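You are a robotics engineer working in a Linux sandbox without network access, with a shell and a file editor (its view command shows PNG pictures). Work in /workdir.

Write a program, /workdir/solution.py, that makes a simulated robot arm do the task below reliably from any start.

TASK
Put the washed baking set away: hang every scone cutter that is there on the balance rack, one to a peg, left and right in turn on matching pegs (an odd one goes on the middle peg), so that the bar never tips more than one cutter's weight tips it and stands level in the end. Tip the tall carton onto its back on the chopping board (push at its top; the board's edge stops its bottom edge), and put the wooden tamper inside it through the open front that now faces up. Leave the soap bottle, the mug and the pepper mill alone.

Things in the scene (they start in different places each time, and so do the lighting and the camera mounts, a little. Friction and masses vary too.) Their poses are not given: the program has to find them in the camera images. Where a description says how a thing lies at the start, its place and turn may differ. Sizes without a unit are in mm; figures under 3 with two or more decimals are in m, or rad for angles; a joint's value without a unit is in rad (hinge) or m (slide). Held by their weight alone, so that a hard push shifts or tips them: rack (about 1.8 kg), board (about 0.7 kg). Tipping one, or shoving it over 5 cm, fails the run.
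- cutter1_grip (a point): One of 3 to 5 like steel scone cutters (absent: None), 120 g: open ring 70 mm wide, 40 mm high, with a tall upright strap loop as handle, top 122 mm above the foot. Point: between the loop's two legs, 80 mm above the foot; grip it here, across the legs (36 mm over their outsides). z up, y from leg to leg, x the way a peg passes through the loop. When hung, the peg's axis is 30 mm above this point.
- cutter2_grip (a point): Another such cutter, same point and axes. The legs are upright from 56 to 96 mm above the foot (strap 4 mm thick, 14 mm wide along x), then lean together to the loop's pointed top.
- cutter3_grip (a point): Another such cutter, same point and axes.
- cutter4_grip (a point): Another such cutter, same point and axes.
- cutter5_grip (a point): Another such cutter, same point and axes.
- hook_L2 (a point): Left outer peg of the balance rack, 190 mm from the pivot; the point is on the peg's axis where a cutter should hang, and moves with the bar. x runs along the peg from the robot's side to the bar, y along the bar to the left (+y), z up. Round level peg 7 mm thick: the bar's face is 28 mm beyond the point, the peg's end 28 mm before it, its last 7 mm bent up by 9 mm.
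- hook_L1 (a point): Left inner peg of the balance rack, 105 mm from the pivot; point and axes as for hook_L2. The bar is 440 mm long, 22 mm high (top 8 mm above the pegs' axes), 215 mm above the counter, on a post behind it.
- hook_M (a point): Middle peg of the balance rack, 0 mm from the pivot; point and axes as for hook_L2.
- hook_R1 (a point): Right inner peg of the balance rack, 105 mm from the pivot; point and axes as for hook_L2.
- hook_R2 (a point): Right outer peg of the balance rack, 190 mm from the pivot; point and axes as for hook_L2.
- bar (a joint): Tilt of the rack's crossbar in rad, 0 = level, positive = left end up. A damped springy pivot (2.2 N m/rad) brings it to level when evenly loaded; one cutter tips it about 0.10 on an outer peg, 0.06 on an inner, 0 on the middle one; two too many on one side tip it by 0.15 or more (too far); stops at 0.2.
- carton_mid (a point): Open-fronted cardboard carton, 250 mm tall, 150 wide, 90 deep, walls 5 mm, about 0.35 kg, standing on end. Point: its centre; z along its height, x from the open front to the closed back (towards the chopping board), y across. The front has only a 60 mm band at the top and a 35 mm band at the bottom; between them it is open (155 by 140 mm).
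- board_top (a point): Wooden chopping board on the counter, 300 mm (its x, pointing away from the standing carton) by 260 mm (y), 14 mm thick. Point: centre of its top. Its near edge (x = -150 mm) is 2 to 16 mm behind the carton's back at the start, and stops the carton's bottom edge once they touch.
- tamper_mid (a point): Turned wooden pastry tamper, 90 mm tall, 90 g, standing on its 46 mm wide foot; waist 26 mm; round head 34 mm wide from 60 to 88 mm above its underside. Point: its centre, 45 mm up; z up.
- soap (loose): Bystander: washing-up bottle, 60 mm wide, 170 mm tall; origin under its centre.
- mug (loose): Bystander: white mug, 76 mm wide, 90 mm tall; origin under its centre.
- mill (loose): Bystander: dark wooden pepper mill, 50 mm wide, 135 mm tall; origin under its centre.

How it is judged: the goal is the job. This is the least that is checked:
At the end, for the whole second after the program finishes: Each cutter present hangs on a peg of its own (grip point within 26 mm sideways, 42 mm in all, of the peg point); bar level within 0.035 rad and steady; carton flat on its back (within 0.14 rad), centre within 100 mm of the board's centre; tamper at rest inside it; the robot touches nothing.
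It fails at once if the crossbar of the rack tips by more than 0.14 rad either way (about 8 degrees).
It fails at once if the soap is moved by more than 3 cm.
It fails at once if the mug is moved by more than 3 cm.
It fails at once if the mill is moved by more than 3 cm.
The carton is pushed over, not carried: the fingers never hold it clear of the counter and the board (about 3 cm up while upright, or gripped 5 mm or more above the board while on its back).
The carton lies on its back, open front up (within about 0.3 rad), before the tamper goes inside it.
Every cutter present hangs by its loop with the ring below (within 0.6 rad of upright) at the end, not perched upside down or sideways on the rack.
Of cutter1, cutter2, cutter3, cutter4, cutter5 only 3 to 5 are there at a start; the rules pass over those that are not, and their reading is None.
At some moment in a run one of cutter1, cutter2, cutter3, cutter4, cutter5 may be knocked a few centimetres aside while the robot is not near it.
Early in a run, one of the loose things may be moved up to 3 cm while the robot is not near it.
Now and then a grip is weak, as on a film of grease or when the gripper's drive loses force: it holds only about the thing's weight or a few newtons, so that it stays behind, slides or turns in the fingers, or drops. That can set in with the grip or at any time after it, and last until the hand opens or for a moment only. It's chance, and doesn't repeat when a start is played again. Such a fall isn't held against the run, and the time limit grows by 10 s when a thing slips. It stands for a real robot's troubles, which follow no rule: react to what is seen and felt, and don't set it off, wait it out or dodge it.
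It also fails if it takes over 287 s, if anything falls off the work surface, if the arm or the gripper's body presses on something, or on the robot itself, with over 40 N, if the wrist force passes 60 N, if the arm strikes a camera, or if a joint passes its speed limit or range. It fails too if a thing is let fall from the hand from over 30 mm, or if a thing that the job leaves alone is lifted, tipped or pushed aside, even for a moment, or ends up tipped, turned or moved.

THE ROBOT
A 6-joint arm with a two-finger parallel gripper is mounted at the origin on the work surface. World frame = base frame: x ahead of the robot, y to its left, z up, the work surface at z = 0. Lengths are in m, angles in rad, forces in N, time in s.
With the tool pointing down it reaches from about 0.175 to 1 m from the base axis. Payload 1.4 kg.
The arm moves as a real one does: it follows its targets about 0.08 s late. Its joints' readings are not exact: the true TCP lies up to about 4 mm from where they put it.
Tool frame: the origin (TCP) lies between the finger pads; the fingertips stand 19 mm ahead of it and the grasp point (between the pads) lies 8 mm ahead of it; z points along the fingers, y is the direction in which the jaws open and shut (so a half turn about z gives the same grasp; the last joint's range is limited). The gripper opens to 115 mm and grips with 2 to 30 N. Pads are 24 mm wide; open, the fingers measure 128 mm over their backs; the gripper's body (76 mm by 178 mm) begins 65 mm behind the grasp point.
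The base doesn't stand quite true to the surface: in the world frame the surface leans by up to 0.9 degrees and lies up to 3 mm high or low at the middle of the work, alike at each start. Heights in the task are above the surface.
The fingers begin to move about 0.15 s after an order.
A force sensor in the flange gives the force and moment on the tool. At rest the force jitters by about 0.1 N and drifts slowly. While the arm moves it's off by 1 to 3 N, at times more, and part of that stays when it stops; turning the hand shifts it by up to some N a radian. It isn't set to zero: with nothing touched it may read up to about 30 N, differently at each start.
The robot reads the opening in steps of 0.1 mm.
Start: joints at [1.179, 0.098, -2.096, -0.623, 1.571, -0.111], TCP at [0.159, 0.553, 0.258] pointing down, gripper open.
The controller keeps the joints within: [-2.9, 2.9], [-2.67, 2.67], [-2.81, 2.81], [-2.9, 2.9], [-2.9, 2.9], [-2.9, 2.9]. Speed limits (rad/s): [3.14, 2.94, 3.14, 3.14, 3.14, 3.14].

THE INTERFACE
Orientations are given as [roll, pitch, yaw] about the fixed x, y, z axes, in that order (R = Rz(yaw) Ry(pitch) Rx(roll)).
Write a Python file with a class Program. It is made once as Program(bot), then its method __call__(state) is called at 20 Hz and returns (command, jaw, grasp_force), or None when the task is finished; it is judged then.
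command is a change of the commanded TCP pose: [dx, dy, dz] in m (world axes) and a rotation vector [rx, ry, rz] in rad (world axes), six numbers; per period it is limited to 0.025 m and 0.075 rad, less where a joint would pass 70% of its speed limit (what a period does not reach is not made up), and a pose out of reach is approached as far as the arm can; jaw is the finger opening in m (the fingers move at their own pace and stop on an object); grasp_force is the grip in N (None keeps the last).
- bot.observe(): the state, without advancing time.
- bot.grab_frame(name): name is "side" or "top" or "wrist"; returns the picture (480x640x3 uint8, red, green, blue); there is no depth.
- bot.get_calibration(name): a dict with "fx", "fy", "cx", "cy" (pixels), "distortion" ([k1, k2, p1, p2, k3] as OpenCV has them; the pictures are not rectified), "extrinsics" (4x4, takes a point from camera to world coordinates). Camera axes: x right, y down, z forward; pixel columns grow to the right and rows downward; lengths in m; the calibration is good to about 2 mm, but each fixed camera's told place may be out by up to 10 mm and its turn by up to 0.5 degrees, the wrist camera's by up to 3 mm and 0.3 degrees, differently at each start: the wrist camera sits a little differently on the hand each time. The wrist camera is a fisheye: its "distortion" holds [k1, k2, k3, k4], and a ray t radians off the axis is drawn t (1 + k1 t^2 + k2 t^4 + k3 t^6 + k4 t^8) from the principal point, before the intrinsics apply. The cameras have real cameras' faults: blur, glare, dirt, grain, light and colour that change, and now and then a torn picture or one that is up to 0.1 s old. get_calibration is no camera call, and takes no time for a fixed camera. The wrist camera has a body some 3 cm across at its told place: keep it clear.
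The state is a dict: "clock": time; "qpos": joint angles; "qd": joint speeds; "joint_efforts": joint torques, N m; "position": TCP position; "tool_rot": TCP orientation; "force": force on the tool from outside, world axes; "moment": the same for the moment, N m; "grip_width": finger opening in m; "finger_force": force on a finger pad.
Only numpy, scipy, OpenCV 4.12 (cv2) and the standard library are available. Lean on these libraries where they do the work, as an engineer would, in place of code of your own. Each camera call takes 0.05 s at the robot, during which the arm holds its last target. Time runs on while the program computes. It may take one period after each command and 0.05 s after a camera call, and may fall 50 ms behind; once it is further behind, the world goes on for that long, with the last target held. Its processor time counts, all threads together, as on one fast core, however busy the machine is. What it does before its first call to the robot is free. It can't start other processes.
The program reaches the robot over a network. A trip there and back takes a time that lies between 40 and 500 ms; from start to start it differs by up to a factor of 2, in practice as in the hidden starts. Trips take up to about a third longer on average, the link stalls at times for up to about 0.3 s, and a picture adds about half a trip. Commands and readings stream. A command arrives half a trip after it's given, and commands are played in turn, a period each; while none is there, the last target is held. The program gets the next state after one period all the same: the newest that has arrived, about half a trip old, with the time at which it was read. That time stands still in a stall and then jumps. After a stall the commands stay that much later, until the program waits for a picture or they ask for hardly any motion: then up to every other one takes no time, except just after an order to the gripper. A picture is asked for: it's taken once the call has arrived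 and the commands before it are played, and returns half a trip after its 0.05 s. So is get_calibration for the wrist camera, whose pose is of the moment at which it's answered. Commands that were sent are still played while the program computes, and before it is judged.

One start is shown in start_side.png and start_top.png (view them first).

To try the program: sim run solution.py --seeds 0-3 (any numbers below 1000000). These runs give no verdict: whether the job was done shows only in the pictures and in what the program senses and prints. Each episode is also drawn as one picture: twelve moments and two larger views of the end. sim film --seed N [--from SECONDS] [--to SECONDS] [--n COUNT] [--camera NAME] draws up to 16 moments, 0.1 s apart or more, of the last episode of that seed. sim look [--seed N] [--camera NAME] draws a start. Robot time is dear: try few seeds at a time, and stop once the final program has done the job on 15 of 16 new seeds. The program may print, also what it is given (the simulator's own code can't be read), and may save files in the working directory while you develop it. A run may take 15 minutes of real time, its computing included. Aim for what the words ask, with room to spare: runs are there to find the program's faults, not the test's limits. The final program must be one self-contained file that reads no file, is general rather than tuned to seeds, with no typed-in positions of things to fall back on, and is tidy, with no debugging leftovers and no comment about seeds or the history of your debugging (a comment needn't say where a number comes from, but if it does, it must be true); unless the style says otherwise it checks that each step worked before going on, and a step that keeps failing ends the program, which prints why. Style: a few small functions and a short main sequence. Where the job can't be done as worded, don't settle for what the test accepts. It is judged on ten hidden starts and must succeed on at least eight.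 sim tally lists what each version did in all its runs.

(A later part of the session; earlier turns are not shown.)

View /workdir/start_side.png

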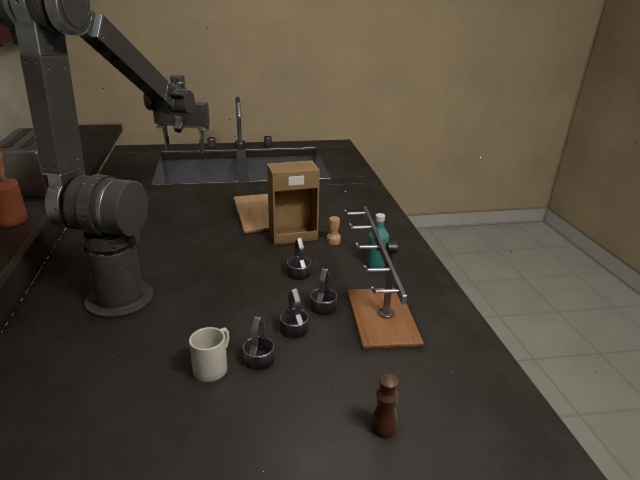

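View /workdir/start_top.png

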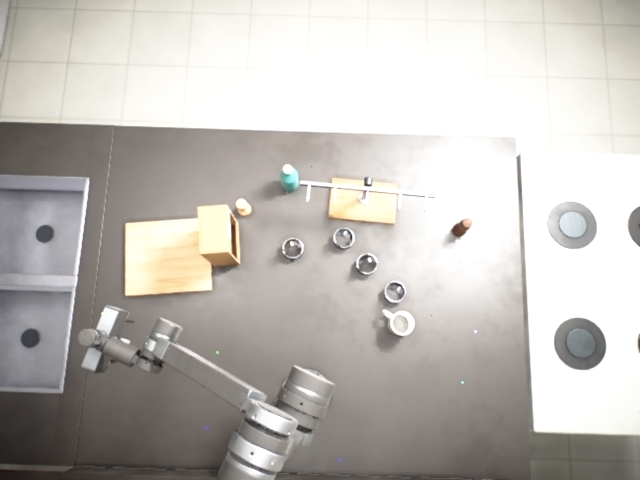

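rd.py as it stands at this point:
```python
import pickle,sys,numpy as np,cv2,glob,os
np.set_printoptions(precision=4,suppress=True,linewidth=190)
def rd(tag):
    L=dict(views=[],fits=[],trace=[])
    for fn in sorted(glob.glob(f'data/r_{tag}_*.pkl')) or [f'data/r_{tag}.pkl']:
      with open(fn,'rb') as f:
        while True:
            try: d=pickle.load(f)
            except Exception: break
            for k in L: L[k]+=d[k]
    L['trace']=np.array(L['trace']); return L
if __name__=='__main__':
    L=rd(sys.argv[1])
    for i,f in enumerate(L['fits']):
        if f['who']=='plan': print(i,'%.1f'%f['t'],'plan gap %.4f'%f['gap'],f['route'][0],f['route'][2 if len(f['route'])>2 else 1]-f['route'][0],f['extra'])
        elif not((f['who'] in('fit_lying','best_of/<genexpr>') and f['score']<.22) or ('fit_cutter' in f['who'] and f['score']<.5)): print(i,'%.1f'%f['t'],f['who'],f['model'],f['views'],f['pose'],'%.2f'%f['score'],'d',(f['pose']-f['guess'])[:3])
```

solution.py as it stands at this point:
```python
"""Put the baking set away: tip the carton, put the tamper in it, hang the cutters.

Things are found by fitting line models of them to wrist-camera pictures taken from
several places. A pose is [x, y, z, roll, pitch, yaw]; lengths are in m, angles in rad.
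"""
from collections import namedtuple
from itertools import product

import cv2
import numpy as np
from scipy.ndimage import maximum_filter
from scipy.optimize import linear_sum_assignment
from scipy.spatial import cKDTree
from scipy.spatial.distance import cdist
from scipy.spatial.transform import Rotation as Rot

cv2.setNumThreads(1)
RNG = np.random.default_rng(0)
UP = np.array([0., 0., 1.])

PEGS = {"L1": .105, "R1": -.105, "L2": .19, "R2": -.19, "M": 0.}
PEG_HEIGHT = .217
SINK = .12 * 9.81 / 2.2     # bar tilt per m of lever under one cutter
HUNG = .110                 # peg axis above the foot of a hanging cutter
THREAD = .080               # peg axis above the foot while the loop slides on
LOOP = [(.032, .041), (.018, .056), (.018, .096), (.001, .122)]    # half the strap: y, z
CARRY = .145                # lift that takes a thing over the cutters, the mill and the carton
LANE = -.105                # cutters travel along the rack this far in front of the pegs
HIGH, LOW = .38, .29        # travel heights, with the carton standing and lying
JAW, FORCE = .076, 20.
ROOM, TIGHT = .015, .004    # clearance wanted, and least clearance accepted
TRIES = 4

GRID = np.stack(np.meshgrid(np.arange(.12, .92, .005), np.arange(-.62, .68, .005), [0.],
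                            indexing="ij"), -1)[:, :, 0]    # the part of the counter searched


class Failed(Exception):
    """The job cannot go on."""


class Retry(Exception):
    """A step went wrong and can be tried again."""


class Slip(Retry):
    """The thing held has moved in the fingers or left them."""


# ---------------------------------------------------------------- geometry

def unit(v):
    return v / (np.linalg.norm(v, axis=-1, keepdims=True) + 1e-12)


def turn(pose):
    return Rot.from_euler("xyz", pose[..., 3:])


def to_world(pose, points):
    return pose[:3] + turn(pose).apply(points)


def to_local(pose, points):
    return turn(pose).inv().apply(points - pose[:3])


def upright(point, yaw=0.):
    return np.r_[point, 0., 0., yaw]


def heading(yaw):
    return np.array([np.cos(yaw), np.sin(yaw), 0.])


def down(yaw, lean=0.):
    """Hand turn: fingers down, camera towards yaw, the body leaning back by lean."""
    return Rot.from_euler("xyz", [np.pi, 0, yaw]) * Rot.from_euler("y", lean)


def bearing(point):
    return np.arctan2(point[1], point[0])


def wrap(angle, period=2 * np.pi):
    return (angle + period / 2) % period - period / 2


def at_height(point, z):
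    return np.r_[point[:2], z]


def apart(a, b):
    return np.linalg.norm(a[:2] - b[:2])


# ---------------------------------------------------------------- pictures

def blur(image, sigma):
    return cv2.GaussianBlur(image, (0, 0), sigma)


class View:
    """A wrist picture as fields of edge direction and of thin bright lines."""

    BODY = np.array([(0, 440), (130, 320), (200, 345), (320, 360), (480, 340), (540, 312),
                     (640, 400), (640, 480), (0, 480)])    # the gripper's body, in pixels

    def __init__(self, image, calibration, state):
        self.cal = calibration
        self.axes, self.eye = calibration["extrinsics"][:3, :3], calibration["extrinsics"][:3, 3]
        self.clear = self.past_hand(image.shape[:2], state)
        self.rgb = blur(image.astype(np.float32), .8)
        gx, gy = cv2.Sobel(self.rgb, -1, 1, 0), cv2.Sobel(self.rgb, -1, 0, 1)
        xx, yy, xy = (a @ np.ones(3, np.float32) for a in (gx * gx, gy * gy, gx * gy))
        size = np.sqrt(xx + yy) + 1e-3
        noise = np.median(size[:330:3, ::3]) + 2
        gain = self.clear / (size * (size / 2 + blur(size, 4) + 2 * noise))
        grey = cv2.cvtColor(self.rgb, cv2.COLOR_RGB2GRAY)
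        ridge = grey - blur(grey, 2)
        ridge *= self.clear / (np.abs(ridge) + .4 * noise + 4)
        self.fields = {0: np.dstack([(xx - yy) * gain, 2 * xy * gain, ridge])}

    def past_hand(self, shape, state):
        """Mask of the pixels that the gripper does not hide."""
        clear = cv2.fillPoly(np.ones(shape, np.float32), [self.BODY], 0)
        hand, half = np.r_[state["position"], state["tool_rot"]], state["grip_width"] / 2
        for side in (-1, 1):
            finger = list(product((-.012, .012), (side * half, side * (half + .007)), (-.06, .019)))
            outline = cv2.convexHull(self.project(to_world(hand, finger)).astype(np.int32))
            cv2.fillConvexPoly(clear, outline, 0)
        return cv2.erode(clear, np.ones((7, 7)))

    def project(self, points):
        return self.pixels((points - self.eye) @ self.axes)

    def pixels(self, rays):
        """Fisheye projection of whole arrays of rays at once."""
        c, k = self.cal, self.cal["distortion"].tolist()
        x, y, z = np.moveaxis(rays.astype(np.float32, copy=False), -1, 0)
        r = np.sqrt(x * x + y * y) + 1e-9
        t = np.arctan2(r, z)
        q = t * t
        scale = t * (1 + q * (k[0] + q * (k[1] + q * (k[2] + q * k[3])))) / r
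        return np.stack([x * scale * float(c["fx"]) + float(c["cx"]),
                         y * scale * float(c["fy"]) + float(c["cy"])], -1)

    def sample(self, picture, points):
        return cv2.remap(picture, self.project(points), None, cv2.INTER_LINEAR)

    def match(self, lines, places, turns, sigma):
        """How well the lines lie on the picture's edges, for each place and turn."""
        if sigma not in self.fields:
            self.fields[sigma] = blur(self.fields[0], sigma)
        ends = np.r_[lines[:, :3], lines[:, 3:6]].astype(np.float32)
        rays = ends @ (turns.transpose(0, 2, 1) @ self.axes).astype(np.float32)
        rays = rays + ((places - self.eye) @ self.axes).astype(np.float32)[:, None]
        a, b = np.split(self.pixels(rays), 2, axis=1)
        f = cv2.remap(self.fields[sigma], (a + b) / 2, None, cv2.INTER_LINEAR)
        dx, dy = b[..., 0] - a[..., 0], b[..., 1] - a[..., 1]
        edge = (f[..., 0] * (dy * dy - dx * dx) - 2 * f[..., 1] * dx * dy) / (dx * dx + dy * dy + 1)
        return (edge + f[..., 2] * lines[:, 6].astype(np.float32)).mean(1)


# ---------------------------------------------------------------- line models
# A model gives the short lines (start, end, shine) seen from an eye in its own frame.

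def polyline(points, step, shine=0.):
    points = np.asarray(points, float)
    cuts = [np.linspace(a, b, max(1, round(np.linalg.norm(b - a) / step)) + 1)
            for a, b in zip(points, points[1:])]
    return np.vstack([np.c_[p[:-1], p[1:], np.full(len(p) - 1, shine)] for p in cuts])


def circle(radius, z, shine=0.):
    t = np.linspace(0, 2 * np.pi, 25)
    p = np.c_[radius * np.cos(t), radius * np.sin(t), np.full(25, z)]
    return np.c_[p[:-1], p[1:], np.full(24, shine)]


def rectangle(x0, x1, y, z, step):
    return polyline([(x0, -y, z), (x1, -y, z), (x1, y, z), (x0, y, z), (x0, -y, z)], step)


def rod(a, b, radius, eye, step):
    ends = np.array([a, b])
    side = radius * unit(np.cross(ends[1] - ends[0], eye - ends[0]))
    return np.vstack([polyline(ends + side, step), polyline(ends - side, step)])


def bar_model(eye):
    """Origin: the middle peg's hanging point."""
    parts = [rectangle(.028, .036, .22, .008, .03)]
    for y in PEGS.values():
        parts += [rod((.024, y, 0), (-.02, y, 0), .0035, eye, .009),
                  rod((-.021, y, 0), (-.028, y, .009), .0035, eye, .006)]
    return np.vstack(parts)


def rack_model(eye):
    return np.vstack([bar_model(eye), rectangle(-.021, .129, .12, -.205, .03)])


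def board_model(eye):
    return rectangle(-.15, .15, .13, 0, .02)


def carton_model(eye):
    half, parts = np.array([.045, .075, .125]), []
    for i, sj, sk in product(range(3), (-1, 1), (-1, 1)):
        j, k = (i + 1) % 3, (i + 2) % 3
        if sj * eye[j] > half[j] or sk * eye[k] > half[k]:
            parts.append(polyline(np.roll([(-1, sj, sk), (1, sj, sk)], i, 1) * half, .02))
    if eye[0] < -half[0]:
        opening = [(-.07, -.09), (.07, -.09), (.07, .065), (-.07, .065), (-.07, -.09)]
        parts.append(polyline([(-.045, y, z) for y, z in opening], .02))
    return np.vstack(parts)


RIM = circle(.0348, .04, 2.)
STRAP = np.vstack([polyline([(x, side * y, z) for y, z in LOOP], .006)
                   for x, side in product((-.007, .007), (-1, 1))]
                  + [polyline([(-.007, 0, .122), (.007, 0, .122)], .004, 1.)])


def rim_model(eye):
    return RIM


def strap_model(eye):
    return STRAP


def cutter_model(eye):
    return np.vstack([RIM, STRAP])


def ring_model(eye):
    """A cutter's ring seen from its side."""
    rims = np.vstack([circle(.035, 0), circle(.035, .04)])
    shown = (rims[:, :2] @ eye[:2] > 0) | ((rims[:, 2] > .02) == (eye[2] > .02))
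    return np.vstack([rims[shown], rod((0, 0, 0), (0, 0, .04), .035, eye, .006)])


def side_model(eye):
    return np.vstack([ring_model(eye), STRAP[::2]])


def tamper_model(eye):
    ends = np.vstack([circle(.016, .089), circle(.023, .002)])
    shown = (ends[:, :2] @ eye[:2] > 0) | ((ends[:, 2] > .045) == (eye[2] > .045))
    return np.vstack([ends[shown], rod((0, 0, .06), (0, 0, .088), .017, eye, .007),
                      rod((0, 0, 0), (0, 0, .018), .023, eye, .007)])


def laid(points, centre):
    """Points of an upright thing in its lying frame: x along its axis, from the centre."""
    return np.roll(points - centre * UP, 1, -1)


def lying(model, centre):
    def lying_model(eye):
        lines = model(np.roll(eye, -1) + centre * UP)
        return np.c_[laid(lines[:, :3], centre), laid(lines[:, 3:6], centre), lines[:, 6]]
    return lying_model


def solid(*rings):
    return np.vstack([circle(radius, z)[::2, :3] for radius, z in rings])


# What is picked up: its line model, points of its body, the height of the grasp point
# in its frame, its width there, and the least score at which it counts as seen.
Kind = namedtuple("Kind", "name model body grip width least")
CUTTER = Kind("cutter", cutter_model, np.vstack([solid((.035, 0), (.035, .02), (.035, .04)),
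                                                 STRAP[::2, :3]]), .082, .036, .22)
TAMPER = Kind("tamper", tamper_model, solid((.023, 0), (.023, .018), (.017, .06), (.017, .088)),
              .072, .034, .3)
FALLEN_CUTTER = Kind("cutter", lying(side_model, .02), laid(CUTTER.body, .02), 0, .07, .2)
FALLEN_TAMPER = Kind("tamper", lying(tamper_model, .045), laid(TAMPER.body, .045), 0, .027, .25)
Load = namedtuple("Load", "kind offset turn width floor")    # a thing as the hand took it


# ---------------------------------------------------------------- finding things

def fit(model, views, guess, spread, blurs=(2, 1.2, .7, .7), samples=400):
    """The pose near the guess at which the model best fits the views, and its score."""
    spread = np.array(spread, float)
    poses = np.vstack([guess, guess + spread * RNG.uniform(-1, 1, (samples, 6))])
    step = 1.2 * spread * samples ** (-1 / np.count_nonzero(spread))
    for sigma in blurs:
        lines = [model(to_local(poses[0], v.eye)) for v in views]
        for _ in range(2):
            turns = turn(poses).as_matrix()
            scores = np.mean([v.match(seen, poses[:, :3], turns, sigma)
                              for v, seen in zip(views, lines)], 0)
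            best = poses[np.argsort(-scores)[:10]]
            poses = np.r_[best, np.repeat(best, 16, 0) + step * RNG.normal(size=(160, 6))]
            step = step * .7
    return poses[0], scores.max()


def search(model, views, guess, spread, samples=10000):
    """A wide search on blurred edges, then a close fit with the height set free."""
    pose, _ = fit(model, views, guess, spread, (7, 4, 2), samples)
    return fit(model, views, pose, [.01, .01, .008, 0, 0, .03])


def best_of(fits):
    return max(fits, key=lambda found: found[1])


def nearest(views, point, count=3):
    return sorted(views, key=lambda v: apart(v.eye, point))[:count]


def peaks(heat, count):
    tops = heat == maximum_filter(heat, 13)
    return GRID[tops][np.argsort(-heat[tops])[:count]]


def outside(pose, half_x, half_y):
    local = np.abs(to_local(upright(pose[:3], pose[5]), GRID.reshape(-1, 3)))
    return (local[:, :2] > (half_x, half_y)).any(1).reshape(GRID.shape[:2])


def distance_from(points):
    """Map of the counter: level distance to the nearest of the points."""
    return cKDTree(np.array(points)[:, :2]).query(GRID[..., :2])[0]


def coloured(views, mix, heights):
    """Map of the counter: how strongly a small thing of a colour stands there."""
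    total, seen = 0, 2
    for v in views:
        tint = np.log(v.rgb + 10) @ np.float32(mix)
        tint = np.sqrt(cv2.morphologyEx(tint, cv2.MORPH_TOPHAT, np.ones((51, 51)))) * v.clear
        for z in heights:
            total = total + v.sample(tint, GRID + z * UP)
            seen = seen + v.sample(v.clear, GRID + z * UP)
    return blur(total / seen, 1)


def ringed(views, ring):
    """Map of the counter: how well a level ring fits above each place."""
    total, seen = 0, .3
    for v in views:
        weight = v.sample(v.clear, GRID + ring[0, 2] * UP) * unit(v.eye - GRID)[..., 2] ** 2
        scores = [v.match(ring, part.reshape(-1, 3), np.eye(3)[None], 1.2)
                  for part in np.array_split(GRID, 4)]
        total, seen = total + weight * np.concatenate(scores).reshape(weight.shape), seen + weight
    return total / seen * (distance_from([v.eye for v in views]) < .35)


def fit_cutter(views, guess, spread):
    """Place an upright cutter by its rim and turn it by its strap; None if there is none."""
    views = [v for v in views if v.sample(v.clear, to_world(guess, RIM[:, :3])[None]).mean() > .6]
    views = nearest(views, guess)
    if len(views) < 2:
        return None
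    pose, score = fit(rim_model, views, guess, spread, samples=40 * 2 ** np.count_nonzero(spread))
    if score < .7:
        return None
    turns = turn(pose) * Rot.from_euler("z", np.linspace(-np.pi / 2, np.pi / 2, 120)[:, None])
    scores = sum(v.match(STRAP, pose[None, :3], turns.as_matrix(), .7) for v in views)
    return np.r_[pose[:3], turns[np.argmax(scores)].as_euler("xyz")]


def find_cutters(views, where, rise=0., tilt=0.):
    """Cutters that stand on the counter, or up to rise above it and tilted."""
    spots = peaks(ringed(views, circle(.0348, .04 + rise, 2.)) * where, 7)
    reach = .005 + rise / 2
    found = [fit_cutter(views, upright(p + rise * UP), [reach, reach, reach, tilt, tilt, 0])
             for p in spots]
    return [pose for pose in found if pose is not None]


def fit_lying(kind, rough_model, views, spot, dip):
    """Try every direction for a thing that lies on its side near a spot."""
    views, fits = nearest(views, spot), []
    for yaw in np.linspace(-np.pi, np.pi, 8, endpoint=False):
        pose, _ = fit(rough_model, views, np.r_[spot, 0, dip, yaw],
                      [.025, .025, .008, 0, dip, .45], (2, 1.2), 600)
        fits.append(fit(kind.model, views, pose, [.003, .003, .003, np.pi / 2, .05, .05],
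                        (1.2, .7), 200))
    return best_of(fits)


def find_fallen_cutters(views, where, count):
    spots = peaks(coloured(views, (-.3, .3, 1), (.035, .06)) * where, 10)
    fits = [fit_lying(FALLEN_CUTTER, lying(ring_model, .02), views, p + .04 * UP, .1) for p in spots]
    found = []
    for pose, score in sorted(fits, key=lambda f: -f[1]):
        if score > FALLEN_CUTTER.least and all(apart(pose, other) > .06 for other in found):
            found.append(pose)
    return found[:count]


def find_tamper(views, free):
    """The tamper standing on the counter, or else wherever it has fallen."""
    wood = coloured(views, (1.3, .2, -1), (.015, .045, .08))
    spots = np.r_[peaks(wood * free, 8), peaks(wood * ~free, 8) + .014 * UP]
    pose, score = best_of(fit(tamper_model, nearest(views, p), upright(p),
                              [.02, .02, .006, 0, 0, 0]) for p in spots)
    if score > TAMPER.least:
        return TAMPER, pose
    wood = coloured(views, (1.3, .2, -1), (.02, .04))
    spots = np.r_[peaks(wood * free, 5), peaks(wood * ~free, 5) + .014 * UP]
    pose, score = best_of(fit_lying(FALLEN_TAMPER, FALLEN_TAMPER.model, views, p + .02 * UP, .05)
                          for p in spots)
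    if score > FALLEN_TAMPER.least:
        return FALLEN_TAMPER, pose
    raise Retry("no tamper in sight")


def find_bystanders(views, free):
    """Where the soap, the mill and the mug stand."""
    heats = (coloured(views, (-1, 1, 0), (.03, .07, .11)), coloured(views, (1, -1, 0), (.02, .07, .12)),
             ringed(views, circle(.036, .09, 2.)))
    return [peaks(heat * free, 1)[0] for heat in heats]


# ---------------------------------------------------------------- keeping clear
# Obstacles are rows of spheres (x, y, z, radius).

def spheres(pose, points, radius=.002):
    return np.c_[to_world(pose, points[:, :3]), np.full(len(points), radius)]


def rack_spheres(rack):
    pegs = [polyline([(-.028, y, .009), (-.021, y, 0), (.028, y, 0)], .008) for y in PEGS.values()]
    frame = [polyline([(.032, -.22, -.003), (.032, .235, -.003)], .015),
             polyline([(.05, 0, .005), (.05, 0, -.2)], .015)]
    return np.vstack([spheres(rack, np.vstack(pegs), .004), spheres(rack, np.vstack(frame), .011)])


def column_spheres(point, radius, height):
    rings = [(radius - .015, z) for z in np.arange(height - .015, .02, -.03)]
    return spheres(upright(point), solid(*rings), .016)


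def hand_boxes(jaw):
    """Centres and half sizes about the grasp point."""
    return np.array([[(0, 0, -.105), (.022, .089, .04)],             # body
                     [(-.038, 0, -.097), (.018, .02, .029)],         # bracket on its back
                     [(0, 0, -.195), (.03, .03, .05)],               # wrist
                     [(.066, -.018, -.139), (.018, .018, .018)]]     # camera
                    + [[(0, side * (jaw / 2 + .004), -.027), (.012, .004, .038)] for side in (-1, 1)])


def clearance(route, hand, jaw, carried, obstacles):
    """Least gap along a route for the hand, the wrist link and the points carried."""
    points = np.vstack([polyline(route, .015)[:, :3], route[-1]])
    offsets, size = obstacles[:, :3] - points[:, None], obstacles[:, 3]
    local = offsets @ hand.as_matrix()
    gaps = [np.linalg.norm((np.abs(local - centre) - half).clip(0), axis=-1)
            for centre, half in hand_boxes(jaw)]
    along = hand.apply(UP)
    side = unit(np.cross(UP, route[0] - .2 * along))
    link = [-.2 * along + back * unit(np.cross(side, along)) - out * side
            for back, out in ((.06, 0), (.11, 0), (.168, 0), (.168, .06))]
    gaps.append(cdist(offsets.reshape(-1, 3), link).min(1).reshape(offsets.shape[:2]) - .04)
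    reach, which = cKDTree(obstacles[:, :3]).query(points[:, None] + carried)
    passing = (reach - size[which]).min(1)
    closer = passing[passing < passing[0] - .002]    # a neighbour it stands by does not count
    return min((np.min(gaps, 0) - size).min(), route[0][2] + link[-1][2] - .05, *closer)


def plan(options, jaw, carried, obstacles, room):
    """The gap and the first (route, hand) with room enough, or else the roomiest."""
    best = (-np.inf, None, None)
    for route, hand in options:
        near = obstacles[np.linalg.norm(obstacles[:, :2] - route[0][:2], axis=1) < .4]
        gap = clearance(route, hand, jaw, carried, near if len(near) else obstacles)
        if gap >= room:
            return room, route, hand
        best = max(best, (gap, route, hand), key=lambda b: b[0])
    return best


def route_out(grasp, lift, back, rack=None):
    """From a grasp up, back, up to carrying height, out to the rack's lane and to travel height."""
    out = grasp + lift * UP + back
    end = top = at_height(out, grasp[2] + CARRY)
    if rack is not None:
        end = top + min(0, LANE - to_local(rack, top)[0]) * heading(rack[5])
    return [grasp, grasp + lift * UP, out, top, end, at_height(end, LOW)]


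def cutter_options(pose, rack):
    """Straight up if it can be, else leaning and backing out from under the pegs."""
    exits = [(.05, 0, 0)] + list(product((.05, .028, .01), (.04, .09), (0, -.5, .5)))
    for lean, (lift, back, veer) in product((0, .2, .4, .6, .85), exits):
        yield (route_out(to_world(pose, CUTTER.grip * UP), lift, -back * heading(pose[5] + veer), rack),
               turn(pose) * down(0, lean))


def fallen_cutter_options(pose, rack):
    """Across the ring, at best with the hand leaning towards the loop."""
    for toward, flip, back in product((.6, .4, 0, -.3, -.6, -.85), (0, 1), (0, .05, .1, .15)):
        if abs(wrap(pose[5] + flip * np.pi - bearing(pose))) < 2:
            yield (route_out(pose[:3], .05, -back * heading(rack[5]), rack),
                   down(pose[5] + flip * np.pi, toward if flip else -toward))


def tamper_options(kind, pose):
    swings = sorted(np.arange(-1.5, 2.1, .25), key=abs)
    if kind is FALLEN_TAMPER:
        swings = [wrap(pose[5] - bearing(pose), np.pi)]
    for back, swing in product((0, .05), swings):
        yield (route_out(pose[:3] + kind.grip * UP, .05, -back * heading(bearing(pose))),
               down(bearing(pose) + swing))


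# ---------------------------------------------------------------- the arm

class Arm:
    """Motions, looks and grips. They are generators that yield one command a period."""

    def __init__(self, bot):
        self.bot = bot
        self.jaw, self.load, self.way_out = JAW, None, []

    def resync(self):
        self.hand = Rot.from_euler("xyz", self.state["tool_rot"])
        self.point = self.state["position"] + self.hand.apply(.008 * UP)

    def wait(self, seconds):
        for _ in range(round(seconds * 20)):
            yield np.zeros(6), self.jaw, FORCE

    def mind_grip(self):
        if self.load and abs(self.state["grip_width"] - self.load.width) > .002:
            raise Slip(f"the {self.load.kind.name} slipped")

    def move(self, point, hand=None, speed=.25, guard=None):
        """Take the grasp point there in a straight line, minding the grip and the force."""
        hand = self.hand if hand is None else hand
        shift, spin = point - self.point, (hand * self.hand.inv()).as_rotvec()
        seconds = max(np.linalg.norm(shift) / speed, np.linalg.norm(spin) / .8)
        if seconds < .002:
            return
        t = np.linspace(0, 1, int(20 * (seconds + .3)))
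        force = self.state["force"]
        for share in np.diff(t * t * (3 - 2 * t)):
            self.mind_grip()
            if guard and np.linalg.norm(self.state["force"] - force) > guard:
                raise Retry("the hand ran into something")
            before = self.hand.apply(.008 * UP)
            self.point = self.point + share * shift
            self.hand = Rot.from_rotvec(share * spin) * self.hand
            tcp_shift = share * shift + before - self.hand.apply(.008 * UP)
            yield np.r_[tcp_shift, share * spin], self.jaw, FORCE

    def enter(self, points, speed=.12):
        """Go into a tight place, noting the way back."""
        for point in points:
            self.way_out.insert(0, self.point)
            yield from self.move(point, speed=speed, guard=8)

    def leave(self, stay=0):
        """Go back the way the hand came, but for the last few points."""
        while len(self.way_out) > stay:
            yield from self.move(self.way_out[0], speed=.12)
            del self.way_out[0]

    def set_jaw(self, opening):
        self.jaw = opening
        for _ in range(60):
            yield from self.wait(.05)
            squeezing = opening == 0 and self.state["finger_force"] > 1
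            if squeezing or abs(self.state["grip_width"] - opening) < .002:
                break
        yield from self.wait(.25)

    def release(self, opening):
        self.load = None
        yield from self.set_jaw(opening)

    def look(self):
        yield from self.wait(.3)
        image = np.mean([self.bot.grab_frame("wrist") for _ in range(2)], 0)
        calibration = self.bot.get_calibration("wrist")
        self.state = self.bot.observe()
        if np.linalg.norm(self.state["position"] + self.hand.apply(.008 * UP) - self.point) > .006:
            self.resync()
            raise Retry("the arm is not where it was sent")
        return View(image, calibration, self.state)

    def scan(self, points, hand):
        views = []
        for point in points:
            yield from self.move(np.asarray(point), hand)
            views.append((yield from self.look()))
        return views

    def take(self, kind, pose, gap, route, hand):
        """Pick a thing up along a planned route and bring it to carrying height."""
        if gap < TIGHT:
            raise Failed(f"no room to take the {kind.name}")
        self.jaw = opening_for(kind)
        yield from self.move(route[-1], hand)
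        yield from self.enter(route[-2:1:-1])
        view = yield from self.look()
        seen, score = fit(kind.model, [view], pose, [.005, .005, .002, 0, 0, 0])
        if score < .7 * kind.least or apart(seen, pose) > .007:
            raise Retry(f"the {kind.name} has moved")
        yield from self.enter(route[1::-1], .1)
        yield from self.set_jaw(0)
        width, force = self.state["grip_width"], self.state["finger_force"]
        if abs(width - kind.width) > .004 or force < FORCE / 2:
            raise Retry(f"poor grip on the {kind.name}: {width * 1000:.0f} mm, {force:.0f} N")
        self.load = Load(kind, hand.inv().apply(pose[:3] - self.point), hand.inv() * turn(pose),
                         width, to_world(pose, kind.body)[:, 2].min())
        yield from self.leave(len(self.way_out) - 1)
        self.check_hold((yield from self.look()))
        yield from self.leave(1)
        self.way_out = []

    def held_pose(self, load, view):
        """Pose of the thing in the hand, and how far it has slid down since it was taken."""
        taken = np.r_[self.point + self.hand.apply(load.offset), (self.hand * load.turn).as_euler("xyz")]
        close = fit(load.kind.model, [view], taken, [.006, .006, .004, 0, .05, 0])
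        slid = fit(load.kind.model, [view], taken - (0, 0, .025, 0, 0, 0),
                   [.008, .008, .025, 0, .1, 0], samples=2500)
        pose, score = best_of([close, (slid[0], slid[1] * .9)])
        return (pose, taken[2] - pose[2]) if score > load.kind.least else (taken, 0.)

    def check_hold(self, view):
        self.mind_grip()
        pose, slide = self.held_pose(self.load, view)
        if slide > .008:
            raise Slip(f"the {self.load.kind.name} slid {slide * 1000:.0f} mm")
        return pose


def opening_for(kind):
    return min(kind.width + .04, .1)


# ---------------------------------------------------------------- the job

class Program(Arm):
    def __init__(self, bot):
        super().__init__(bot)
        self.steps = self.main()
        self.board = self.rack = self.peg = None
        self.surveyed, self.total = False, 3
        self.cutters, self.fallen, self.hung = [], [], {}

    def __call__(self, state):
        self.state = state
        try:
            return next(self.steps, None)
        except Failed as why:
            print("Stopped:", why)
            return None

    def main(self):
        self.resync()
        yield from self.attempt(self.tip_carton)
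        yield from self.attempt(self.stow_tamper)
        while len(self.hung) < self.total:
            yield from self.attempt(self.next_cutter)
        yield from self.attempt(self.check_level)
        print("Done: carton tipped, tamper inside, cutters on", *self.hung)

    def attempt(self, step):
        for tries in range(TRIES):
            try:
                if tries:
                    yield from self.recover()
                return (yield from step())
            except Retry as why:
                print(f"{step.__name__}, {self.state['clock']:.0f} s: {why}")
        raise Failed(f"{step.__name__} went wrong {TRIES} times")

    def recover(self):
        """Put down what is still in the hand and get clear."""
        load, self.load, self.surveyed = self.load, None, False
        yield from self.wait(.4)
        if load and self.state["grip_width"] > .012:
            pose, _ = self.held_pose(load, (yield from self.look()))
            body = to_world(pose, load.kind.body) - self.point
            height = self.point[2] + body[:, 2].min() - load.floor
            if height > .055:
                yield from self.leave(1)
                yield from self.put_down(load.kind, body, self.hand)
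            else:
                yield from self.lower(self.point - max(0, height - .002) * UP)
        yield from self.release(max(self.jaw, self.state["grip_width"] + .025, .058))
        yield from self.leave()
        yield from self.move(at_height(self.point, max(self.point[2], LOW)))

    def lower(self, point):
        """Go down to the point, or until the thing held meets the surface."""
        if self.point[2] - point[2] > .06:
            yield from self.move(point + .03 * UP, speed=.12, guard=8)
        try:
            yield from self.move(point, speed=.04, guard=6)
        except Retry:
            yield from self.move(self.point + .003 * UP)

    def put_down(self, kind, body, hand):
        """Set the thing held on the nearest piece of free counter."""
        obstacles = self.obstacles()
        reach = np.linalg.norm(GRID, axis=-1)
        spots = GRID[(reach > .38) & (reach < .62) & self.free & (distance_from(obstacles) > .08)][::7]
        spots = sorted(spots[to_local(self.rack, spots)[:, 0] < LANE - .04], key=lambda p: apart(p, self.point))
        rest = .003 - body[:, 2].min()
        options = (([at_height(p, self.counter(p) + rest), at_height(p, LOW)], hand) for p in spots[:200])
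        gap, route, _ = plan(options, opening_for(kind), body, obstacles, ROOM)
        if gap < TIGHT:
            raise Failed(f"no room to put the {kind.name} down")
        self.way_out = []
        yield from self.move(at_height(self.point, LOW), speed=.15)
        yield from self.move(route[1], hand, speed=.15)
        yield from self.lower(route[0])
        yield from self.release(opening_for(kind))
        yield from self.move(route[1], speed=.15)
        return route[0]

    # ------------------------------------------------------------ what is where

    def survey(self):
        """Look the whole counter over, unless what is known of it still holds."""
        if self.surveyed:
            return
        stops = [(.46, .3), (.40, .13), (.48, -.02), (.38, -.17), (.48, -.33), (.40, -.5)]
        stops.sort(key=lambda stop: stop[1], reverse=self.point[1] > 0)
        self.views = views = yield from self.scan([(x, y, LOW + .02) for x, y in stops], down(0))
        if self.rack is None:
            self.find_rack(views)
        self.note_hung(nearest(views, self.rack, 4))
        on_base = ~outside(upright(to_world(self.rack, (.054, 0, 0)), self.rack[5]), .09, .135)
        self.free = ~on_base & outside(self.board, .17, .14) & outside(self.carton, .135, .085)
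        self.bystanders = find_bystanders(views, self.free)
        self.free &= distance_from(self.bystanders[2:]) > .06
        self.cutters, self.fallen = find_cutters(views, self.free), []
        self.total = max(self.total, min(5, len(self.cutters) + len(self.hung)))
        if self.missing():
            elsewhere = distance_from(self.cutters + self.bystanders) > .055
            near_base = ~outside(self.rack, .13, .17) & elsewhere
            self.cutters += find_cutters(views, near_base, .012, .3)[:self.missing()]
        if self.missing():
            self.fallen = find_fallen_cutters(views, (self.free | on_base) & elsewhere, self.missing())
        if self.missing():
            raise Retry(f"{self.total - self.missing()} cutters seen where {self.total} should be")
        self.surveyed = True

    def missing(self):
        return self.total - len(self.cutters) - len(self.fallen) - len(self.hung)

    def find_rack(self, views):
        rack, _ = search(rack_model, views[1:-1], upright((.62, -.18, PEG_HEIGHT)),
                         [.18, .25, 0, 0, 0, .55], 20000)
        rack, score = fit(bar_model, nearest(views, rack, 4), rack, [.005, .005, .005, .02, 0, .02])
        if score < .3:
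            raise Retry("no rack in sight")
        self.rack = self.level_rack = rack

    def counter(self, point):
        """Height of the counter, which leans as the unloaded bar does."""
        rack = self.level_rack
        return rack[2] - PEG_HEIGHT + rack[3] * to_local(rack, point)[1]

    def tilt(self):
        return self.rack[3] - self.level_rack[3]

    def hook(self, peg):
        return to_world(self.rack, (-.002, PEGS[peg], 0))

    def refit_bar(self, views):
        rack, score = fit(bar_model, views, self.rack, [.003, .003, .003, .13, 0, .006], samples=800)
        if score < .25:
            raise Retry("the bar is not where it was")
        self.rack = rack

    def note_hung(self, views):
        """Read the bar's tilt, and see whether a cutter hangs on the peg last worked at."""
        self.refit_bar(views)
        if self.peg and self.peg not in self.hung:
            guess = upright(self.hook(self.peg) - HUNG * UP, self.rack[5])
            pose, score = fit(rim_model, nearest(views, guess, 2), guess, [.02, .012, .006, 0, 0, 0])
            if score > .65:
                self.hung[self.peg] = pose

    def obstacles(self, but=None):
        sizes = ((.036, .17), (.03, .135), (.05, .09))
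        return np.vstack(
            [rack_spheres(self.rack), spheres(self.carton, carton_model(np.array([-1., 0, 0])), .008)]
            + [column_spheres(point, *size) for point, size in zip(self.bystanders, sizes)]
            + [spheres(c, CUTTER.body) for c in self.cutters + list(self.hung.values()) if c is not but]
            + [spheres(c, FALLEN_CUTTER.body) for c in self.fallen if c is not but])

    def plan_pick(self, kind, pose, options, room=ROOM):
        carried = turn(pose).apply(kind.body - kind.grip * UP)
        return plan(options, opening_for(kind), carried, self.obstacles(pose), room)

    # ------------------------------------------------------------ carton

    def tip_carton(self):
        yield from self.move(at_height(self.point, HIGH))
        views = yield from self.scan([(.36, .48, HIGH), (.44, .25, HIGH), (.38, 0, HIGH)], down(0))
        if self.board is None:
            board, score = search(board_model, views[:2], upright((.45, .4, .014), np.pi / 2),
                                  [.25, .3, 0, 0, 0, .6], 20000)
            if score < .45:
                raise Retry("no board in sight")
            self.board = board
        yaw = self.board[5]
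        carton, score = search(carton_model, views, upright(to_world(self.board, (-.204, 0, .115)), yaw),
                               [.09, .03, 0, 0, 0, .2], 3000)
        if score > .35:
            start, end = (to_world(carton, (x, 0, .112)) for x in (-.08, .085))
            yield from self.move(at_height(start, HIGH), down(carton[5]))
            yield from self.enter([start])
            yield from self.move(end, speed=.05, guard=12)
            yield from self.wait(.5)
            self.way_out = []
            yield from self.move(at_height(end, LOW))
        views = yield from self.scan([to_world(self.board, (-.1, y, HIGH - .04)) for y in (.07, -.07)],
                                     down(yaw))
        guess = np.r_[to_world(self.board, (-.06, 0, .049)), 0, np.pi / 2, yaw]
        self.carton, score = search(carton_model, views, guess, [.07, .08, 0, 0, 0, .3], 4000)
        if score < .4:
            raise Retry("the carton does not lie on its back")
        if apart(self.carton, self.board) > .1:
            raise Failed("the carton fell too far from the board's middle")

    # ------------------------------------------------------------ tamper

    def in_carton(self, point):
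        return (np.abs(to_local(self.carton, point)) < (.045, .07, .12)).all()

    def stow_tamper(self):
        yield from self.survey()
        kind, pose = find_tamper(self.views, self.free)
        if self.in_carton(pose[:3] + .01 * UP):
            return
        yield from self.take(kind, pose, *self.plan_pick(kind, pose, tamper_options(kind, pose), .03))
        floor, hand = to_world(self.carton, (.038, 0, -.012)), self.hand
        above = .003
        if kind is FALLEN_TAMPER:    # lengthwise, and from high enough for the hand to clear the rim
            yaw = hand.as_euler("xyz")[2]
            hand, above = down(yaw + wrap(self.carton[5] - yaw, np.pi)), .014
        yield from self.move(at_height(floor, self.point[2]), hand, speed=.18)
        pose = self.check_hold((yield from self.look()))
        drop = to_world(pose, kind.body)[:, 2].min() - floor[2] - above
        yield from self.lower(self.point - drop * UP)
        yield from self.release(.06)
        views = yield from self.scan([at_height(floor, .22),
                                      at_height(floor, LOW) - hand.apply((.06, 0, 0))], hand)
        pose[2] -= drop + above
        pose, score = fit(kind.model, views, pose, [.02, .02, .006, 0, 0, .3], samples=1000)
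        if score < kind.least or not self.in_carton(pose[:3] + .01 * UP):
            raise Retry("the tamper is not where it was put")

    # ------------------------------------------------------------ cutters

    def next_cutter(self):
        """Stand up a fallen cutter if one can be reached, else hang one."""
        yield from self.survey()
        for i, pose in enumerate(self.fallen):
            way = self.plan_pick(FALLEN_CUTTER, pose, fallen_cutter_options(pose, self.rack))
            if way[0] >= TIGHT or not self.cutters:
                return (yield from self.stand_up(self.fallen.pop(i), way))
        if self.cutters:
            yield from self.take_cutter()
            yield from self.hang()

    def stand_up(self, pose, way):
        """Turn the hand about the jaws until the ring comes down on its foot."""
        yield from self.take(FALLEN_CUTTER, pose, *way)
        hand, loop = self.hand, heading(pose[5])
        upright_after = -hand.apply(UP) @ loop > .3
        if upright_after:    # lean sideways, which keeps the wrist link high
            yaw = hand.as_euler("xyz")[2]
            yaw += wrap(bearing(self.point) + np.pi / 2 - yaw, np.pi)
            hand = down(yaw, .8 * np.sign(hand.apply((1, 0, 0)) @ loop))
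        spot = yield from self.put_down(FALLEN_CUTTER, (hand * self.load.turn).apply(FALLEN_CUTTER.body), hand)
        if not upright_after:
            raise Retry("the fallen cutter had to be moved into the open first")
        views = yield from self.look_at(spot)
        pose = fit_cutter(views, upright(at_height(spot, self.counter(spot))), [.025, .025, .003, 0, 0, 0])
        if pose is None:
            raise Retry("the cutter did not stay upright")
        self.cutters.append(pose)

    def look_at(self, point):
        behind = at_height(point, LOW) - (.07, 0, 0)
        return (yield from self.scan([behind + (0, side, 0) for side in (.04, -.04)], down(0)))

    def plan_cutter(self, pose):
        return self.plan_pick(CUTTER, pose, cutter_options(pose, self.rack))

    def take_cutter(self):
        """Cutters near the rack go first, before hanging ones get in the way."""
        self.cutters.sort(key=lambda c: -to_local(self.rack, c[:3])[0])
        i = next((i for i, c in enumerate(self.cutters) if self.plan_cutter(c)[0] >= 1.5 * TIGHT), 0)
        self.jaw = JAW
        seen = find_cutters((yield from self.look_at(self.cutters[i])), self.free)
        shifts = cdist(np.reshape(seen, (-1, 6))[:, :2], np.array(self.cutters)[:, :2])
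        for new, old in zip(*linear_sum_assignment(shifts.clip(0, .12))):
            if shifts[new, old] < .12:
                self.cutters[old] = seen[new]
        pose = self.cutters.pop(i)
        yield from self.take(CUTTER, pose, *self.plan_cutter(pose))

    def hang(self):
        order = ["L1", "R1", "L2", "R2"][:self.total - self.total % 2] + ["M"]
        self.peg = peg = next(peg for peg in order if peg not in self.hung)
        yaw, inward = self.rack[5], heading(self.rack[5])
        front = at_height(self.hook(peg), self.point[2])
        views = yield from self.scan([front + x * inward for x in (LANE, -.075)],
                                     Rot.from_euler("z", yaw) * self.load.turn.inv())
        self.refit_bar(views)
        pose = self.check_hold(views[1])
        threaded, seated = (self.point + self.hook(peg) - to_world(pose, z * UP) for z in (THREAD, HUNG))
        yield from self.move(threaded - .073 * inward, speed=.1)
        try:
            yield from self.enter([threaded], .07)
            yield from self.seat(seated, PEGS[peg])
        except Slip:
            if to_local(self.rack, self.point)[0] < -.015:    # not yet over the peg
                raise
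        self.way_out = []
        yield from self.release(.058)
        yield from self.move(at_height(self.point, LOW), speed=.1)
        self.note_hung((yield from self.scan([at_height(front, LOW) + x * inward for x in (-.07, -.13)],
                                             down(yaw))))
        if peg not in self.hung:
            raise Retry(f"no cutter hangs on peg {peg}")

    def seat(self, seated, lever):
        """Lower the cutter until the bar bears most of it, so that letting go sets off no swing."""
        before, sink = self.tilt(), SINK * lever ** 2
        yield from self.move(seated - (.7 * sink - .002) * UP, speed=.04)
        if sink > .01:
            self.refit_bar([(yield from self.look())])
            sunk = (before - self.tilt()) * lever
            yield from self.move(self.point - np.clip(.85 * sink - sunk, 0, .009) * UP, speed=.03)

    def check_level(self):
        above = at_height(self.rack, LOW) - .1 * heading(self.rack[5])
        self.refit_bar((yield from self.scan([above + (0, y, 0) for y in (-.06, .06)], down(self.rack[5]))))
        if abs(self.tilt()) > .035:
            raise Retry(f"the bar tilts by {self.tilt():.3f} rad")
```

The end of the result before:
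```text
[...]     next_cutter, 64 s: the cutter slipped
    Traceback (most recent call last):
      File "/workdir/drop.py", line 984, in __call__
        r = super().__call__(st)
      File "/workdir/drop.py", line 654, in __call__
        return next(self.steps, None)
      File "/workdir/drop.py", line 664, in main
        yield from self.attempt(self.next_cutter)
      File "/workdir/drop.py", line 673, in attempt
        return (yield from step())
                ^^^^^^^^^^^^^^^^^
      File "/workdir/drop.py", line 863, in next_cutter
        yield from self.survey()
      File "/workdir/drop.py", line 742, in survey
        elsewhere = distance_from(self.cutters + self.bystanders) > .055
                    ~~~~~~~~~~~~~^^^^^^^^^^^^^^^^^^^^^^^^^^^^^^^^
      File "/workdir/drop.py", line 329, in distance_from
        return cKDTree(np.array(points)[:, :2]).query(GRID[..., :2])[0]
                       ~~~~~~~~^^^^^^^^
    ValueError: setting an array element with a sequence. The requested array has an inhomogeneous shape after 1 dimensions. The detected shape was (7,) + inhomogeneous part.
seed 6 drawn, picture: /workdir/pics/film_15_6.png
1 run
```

```bash
cd /workdir; sed -i 's/cKDTree(np.array(points)\[:, :2\])/cKDTree([p[:2] for p in points])/' solution.py; wc solution.py; grep -n "^def \|^class " solution.py | awk -F'[ (:]' '{print $3}' | sort | uniq -d
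cat > t11.py <<'EOF'
import solution as S
from solution import *
from rd import *
import pickle,time
L=dict(views=[],fits=[])
with open('data/r_15860315.pkl','rb') as f:
    while True:
        try: d=pickle.load(f)
        except Exception: break
        for k in L: L[k]+=d[k]
class P(Program):
    def scan(s,*a):
        return [View(d['im'],d['cal'],d['st']) for d in [L['views'][i] for i in s.idx]]
        yield
p=P(None);p.board=L['fits'][1]['pose'];p.carton=L['fits'][5]['pose'];p.point=np.array([.4,0,.3])
for idx,peg in ((range(5,11),None),(range(20,26),None),(range(58,64),'L1')):
    p.idx=idx;p.surveyed=False;p.peg=peg;t=time.process_time();list(p.survey())
    print(time.process_time()-t,p.total,np.array(p.cutters),np.array(p.fallen),p.hung,p.tilt())
    t=time.process_time();k,q=find_tamper(p.views,p.free);print(k is TAMPER,q,p.in_carton(q[:3]+.01*UP),time.process_time()-t)
    for f in p.fallen:
        t=time.process_time();g,r,h=p.plan_pick(FALLEN_CUTTER,f,fallen_cutter_options(f,p.rack));print(g,r[2]-r[0],h.as_euler('xyz'),time.process_time()-t)
        p.point=r[-2];p.hand=h;p.state=dict(force=np.zeros(3),grip_width=.1,finger_force=0)
        t=time.process_time();list(p.put_down(FALLEN_CUTTER,turn(f).apply(FALLEN_CUTTER.body),h));print(p.point,time.process_time()-t)
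EOF
OMP_NUM_THREADS=1 python3 t11.py
```

```text
  948  5066 42264 solution.py
1.8450455099999998 5 [[ 0.4805 -0.2212  0.0021  0.      0.     -0.198 ]
 [ 0.5156  0.0143 -0.001   0.      0.     -0.198 ]
 [ 0.4564 -0.0998 -0.      0.      0.      0.4884]
 [ 0.4813 -0.404   0.0045  0.      0.     -0.1716]
 [ 0.3742 -0.1971  0.002   0.      0.      0.1716]] [] {} 0.0
True [0.6069 0.2467 0.0001 0.     0.     0.    ] False 0.2936738569999999
2.733442738 5 [[ 0.4804 -0.2214  0.0015  0.      0.     -0.198 ]
 [ 0.4482 -0.1065 -0.      0.      0.      0.4884]
 [ 0.4813 -0.4038  0.0039  0.      0.     -0.1452]
 [ 0.3747 -0.1972  0.0007  0.      0.      0.1716]] [[ 0.519  -0.0257  0.0336  0.8533  0.0006 -0.2501]] {} -0.001836075965906809
Traceback (most recent call last):
  File "/workdir/t11.py", line 19, in <module>
    t=time.process_time();k,q=find_tamper(p.views,p.free);print(k is TAMPER,q,p.in_carton(q[:3]+.01*UP),time.process_time()-t)
                              ~~~~~~~~~~~^^^^^^^^^^^^^^^^
  File "/workdir/solution.py", line 413, in find_tamper
    raise Retry("no tamper in sight")
solution.Retry: no tamper in sight
```

```bash
cd /workdir; python3 - <<'EOF'
s=open('solution.py').read()
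def rep(a,b):
    global s
    assert s.count(a)==1,(s.count(a),a)
    s=s.replace(a,b)
a=s.index("def find_tamper");b=s.index("def find_bystanders")
s=s[:a]+'''def find_tamper(views, spots):
    """Kind and pose of the tamper, standing or lying near one of the spots, or None."""
    pose, score = best_of(fit(tamper_model, nearest(views, p), upright(p), [.025, .025, .008, 0, 0, 0],
                              samples=600) for p in spots)
    if score > TAMPER.least:
        return TAMPER, pose
    pose, score = best_of(fit_lying(FALLEN_TAMPER, FALLEN_TAMPER.model, views, p + .021 * UP, .05)
                          for p in spots)
    return (FALLEN_TAMPER, pose) if score > FALLEN_TAMPER.least else None


'''+s[b:]
a=s.index("    def in_carton(self");b=s.index("        yield from self.take(kind, pose, *self.plan_pick")
s=s[:a]+'''    def tamper_inside(self):
        floor = [to_world(self.carton, (.04, y, z)) for y, z in product((-.025, .025), (-.06, -.012, .035))]
        views = yield from self.look_at(to_world(self.carton, (0, 0, -.012)), .025)
        found = find_tamper(views, floor)
        return found and (np.abs(to_local(self.carton, found[1][:3] + .015 * UP)) < (.045, .07, .12)).all()

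    def stow_tamper(self):
        if self.rack is not None and (yield from self.tamper_inside()):    # after a mishap
            return
        yield from self.survey()
        wood = coloured(self.views, (1.3, .2, -1), (.02, .04, .07))
        beside = ~outside(self.board, .17, .14) & outside(self.carton, .135, .085)
        found = find_tamper(self.views, [*peaks(wood * self.free, 8), *peaks(wood * beside, 3) + .014 * UP])
        if not found:
            raise Retry("no tamper in sight")
        kind, pose = found
'''+s[b:]
a=s.index("        views = yield from self.scan([at_height(floor, .22)");b=s.index("    # ------------------------------------------------------------ cutters")
s=s[:a]+'''        yield from self.move(at_height(self.point, LOW))
        if not (yield from self.tamper_inside()):
            raise Retry("the tamper is not in the carton")

'''+s[b:]
rep('''    def look_at(self, point):
        behind = at_height(point, LOW) - (.07, 0, 0)
        return (yield from self.scan([behind + (0, side, 0) for side in (.04, -.04)], down(0)))

''','')
rep('''    def take(self, kind''','''    def look_at(self, point, side=.04):
        """Two views from above a point."""
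        behind = at_height(point, LOW) - (.07, 0, 0)
        return (yield from self.scan([behind + (0, y, 0) for y in (side, -side)], down(0)))

    def take(self, kind''')
open('solution.py','w').write(s)
s=open('t11.py').read()
rep("k,q=find_tamper(p.views,p.free);print(k is TAMPER,q,p.in_carton(q[:3]+.01*UP),time.process_time()-t)","p.idx=[13,14];print(next(iter([None])),[x for x in [0]] and run(p.tamper_inside()),time.process_time()-t)")
rep("class P(","def run(g):\n    try:\n        while 1: next(g)\n    except StopIteration as e: return e.value\nclass P(")
open('t11.py','w').write(s)
EOF
OMP_NUM_THREADS=1 python3 t11.py
```

```text
1.908281546 5 [[ 0.4805 -0.2212  0.0021  0.      0.     -0.198 ]
 [ 0.5156  0.0143 -0.001   0.      0.     -0.198 ]
 [ 0.4564 -0.0998 -0.      0.      0.      0.4884]
 [ 0.4813 -0.404   0.0045  0.      0.     -0.1716]
 [ 0.3742 -0.1971  0.002   0.      0.      0.1716]] [] {} 0.0
None True 0.1092340479999998
2.91000307 5 [[ 0.4803 -0.2216  0.0016  0.      0.     -0.198 ]
 [ 0.4482 -0.1065 -0.      0.      0.      0.4884]
 [ 0.4813 -0.4037  0.0038  0.      0.     -0.1716]
 [ 0.3747 -0.1973  0.0005  0.      0.      0.1716]] [[ 0.5183 -0.0256  0.0388  0.8273 -0.0012 -0.2543]] {} -0.0006889589220706004
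None True 0.10105745099999996
-0.00033537585819287154 [0.   0.   0.05] [ 3.1416 -0.3    -0.2543] 0.10422504000000021
[0.415 0.045 0.29 ] 0.053954869000000016
2.900244174000001 5 [[ 0.4485 -0.1082  0.0003  0.      0.      0.4884]
 [ 0.3746 -0.1974  0.0002  0.      0.      0.1716]] [[ 0.5477 -0.3426  0.0421  0.0078 -0.0258 -1.3787]
 [ 0.5185 -0.0252  0.0381  0.8539  0.0076 -0.2651]] {'L1': array([ 0.582 , -0.057 ,  0.1007,  0.    ,  0.    ,  0.0763])} -0.053780550457330184
None True 0.09884493200000044
0.0023851053848670915 [-0.0997 -0.0076  0.05  ] [ 3.1416  0.6    -1.3787] 0.09614761300000119
[ 0.43 -0.35  0.29] 0.023202750999999466
-0.0018038823020757374 [0.   0.   0.05] [ 3.1416 -0.3    -0.2651] 0.09667347300000095
[0.42  0.035 0.29 ] 0.032891046999999674
```

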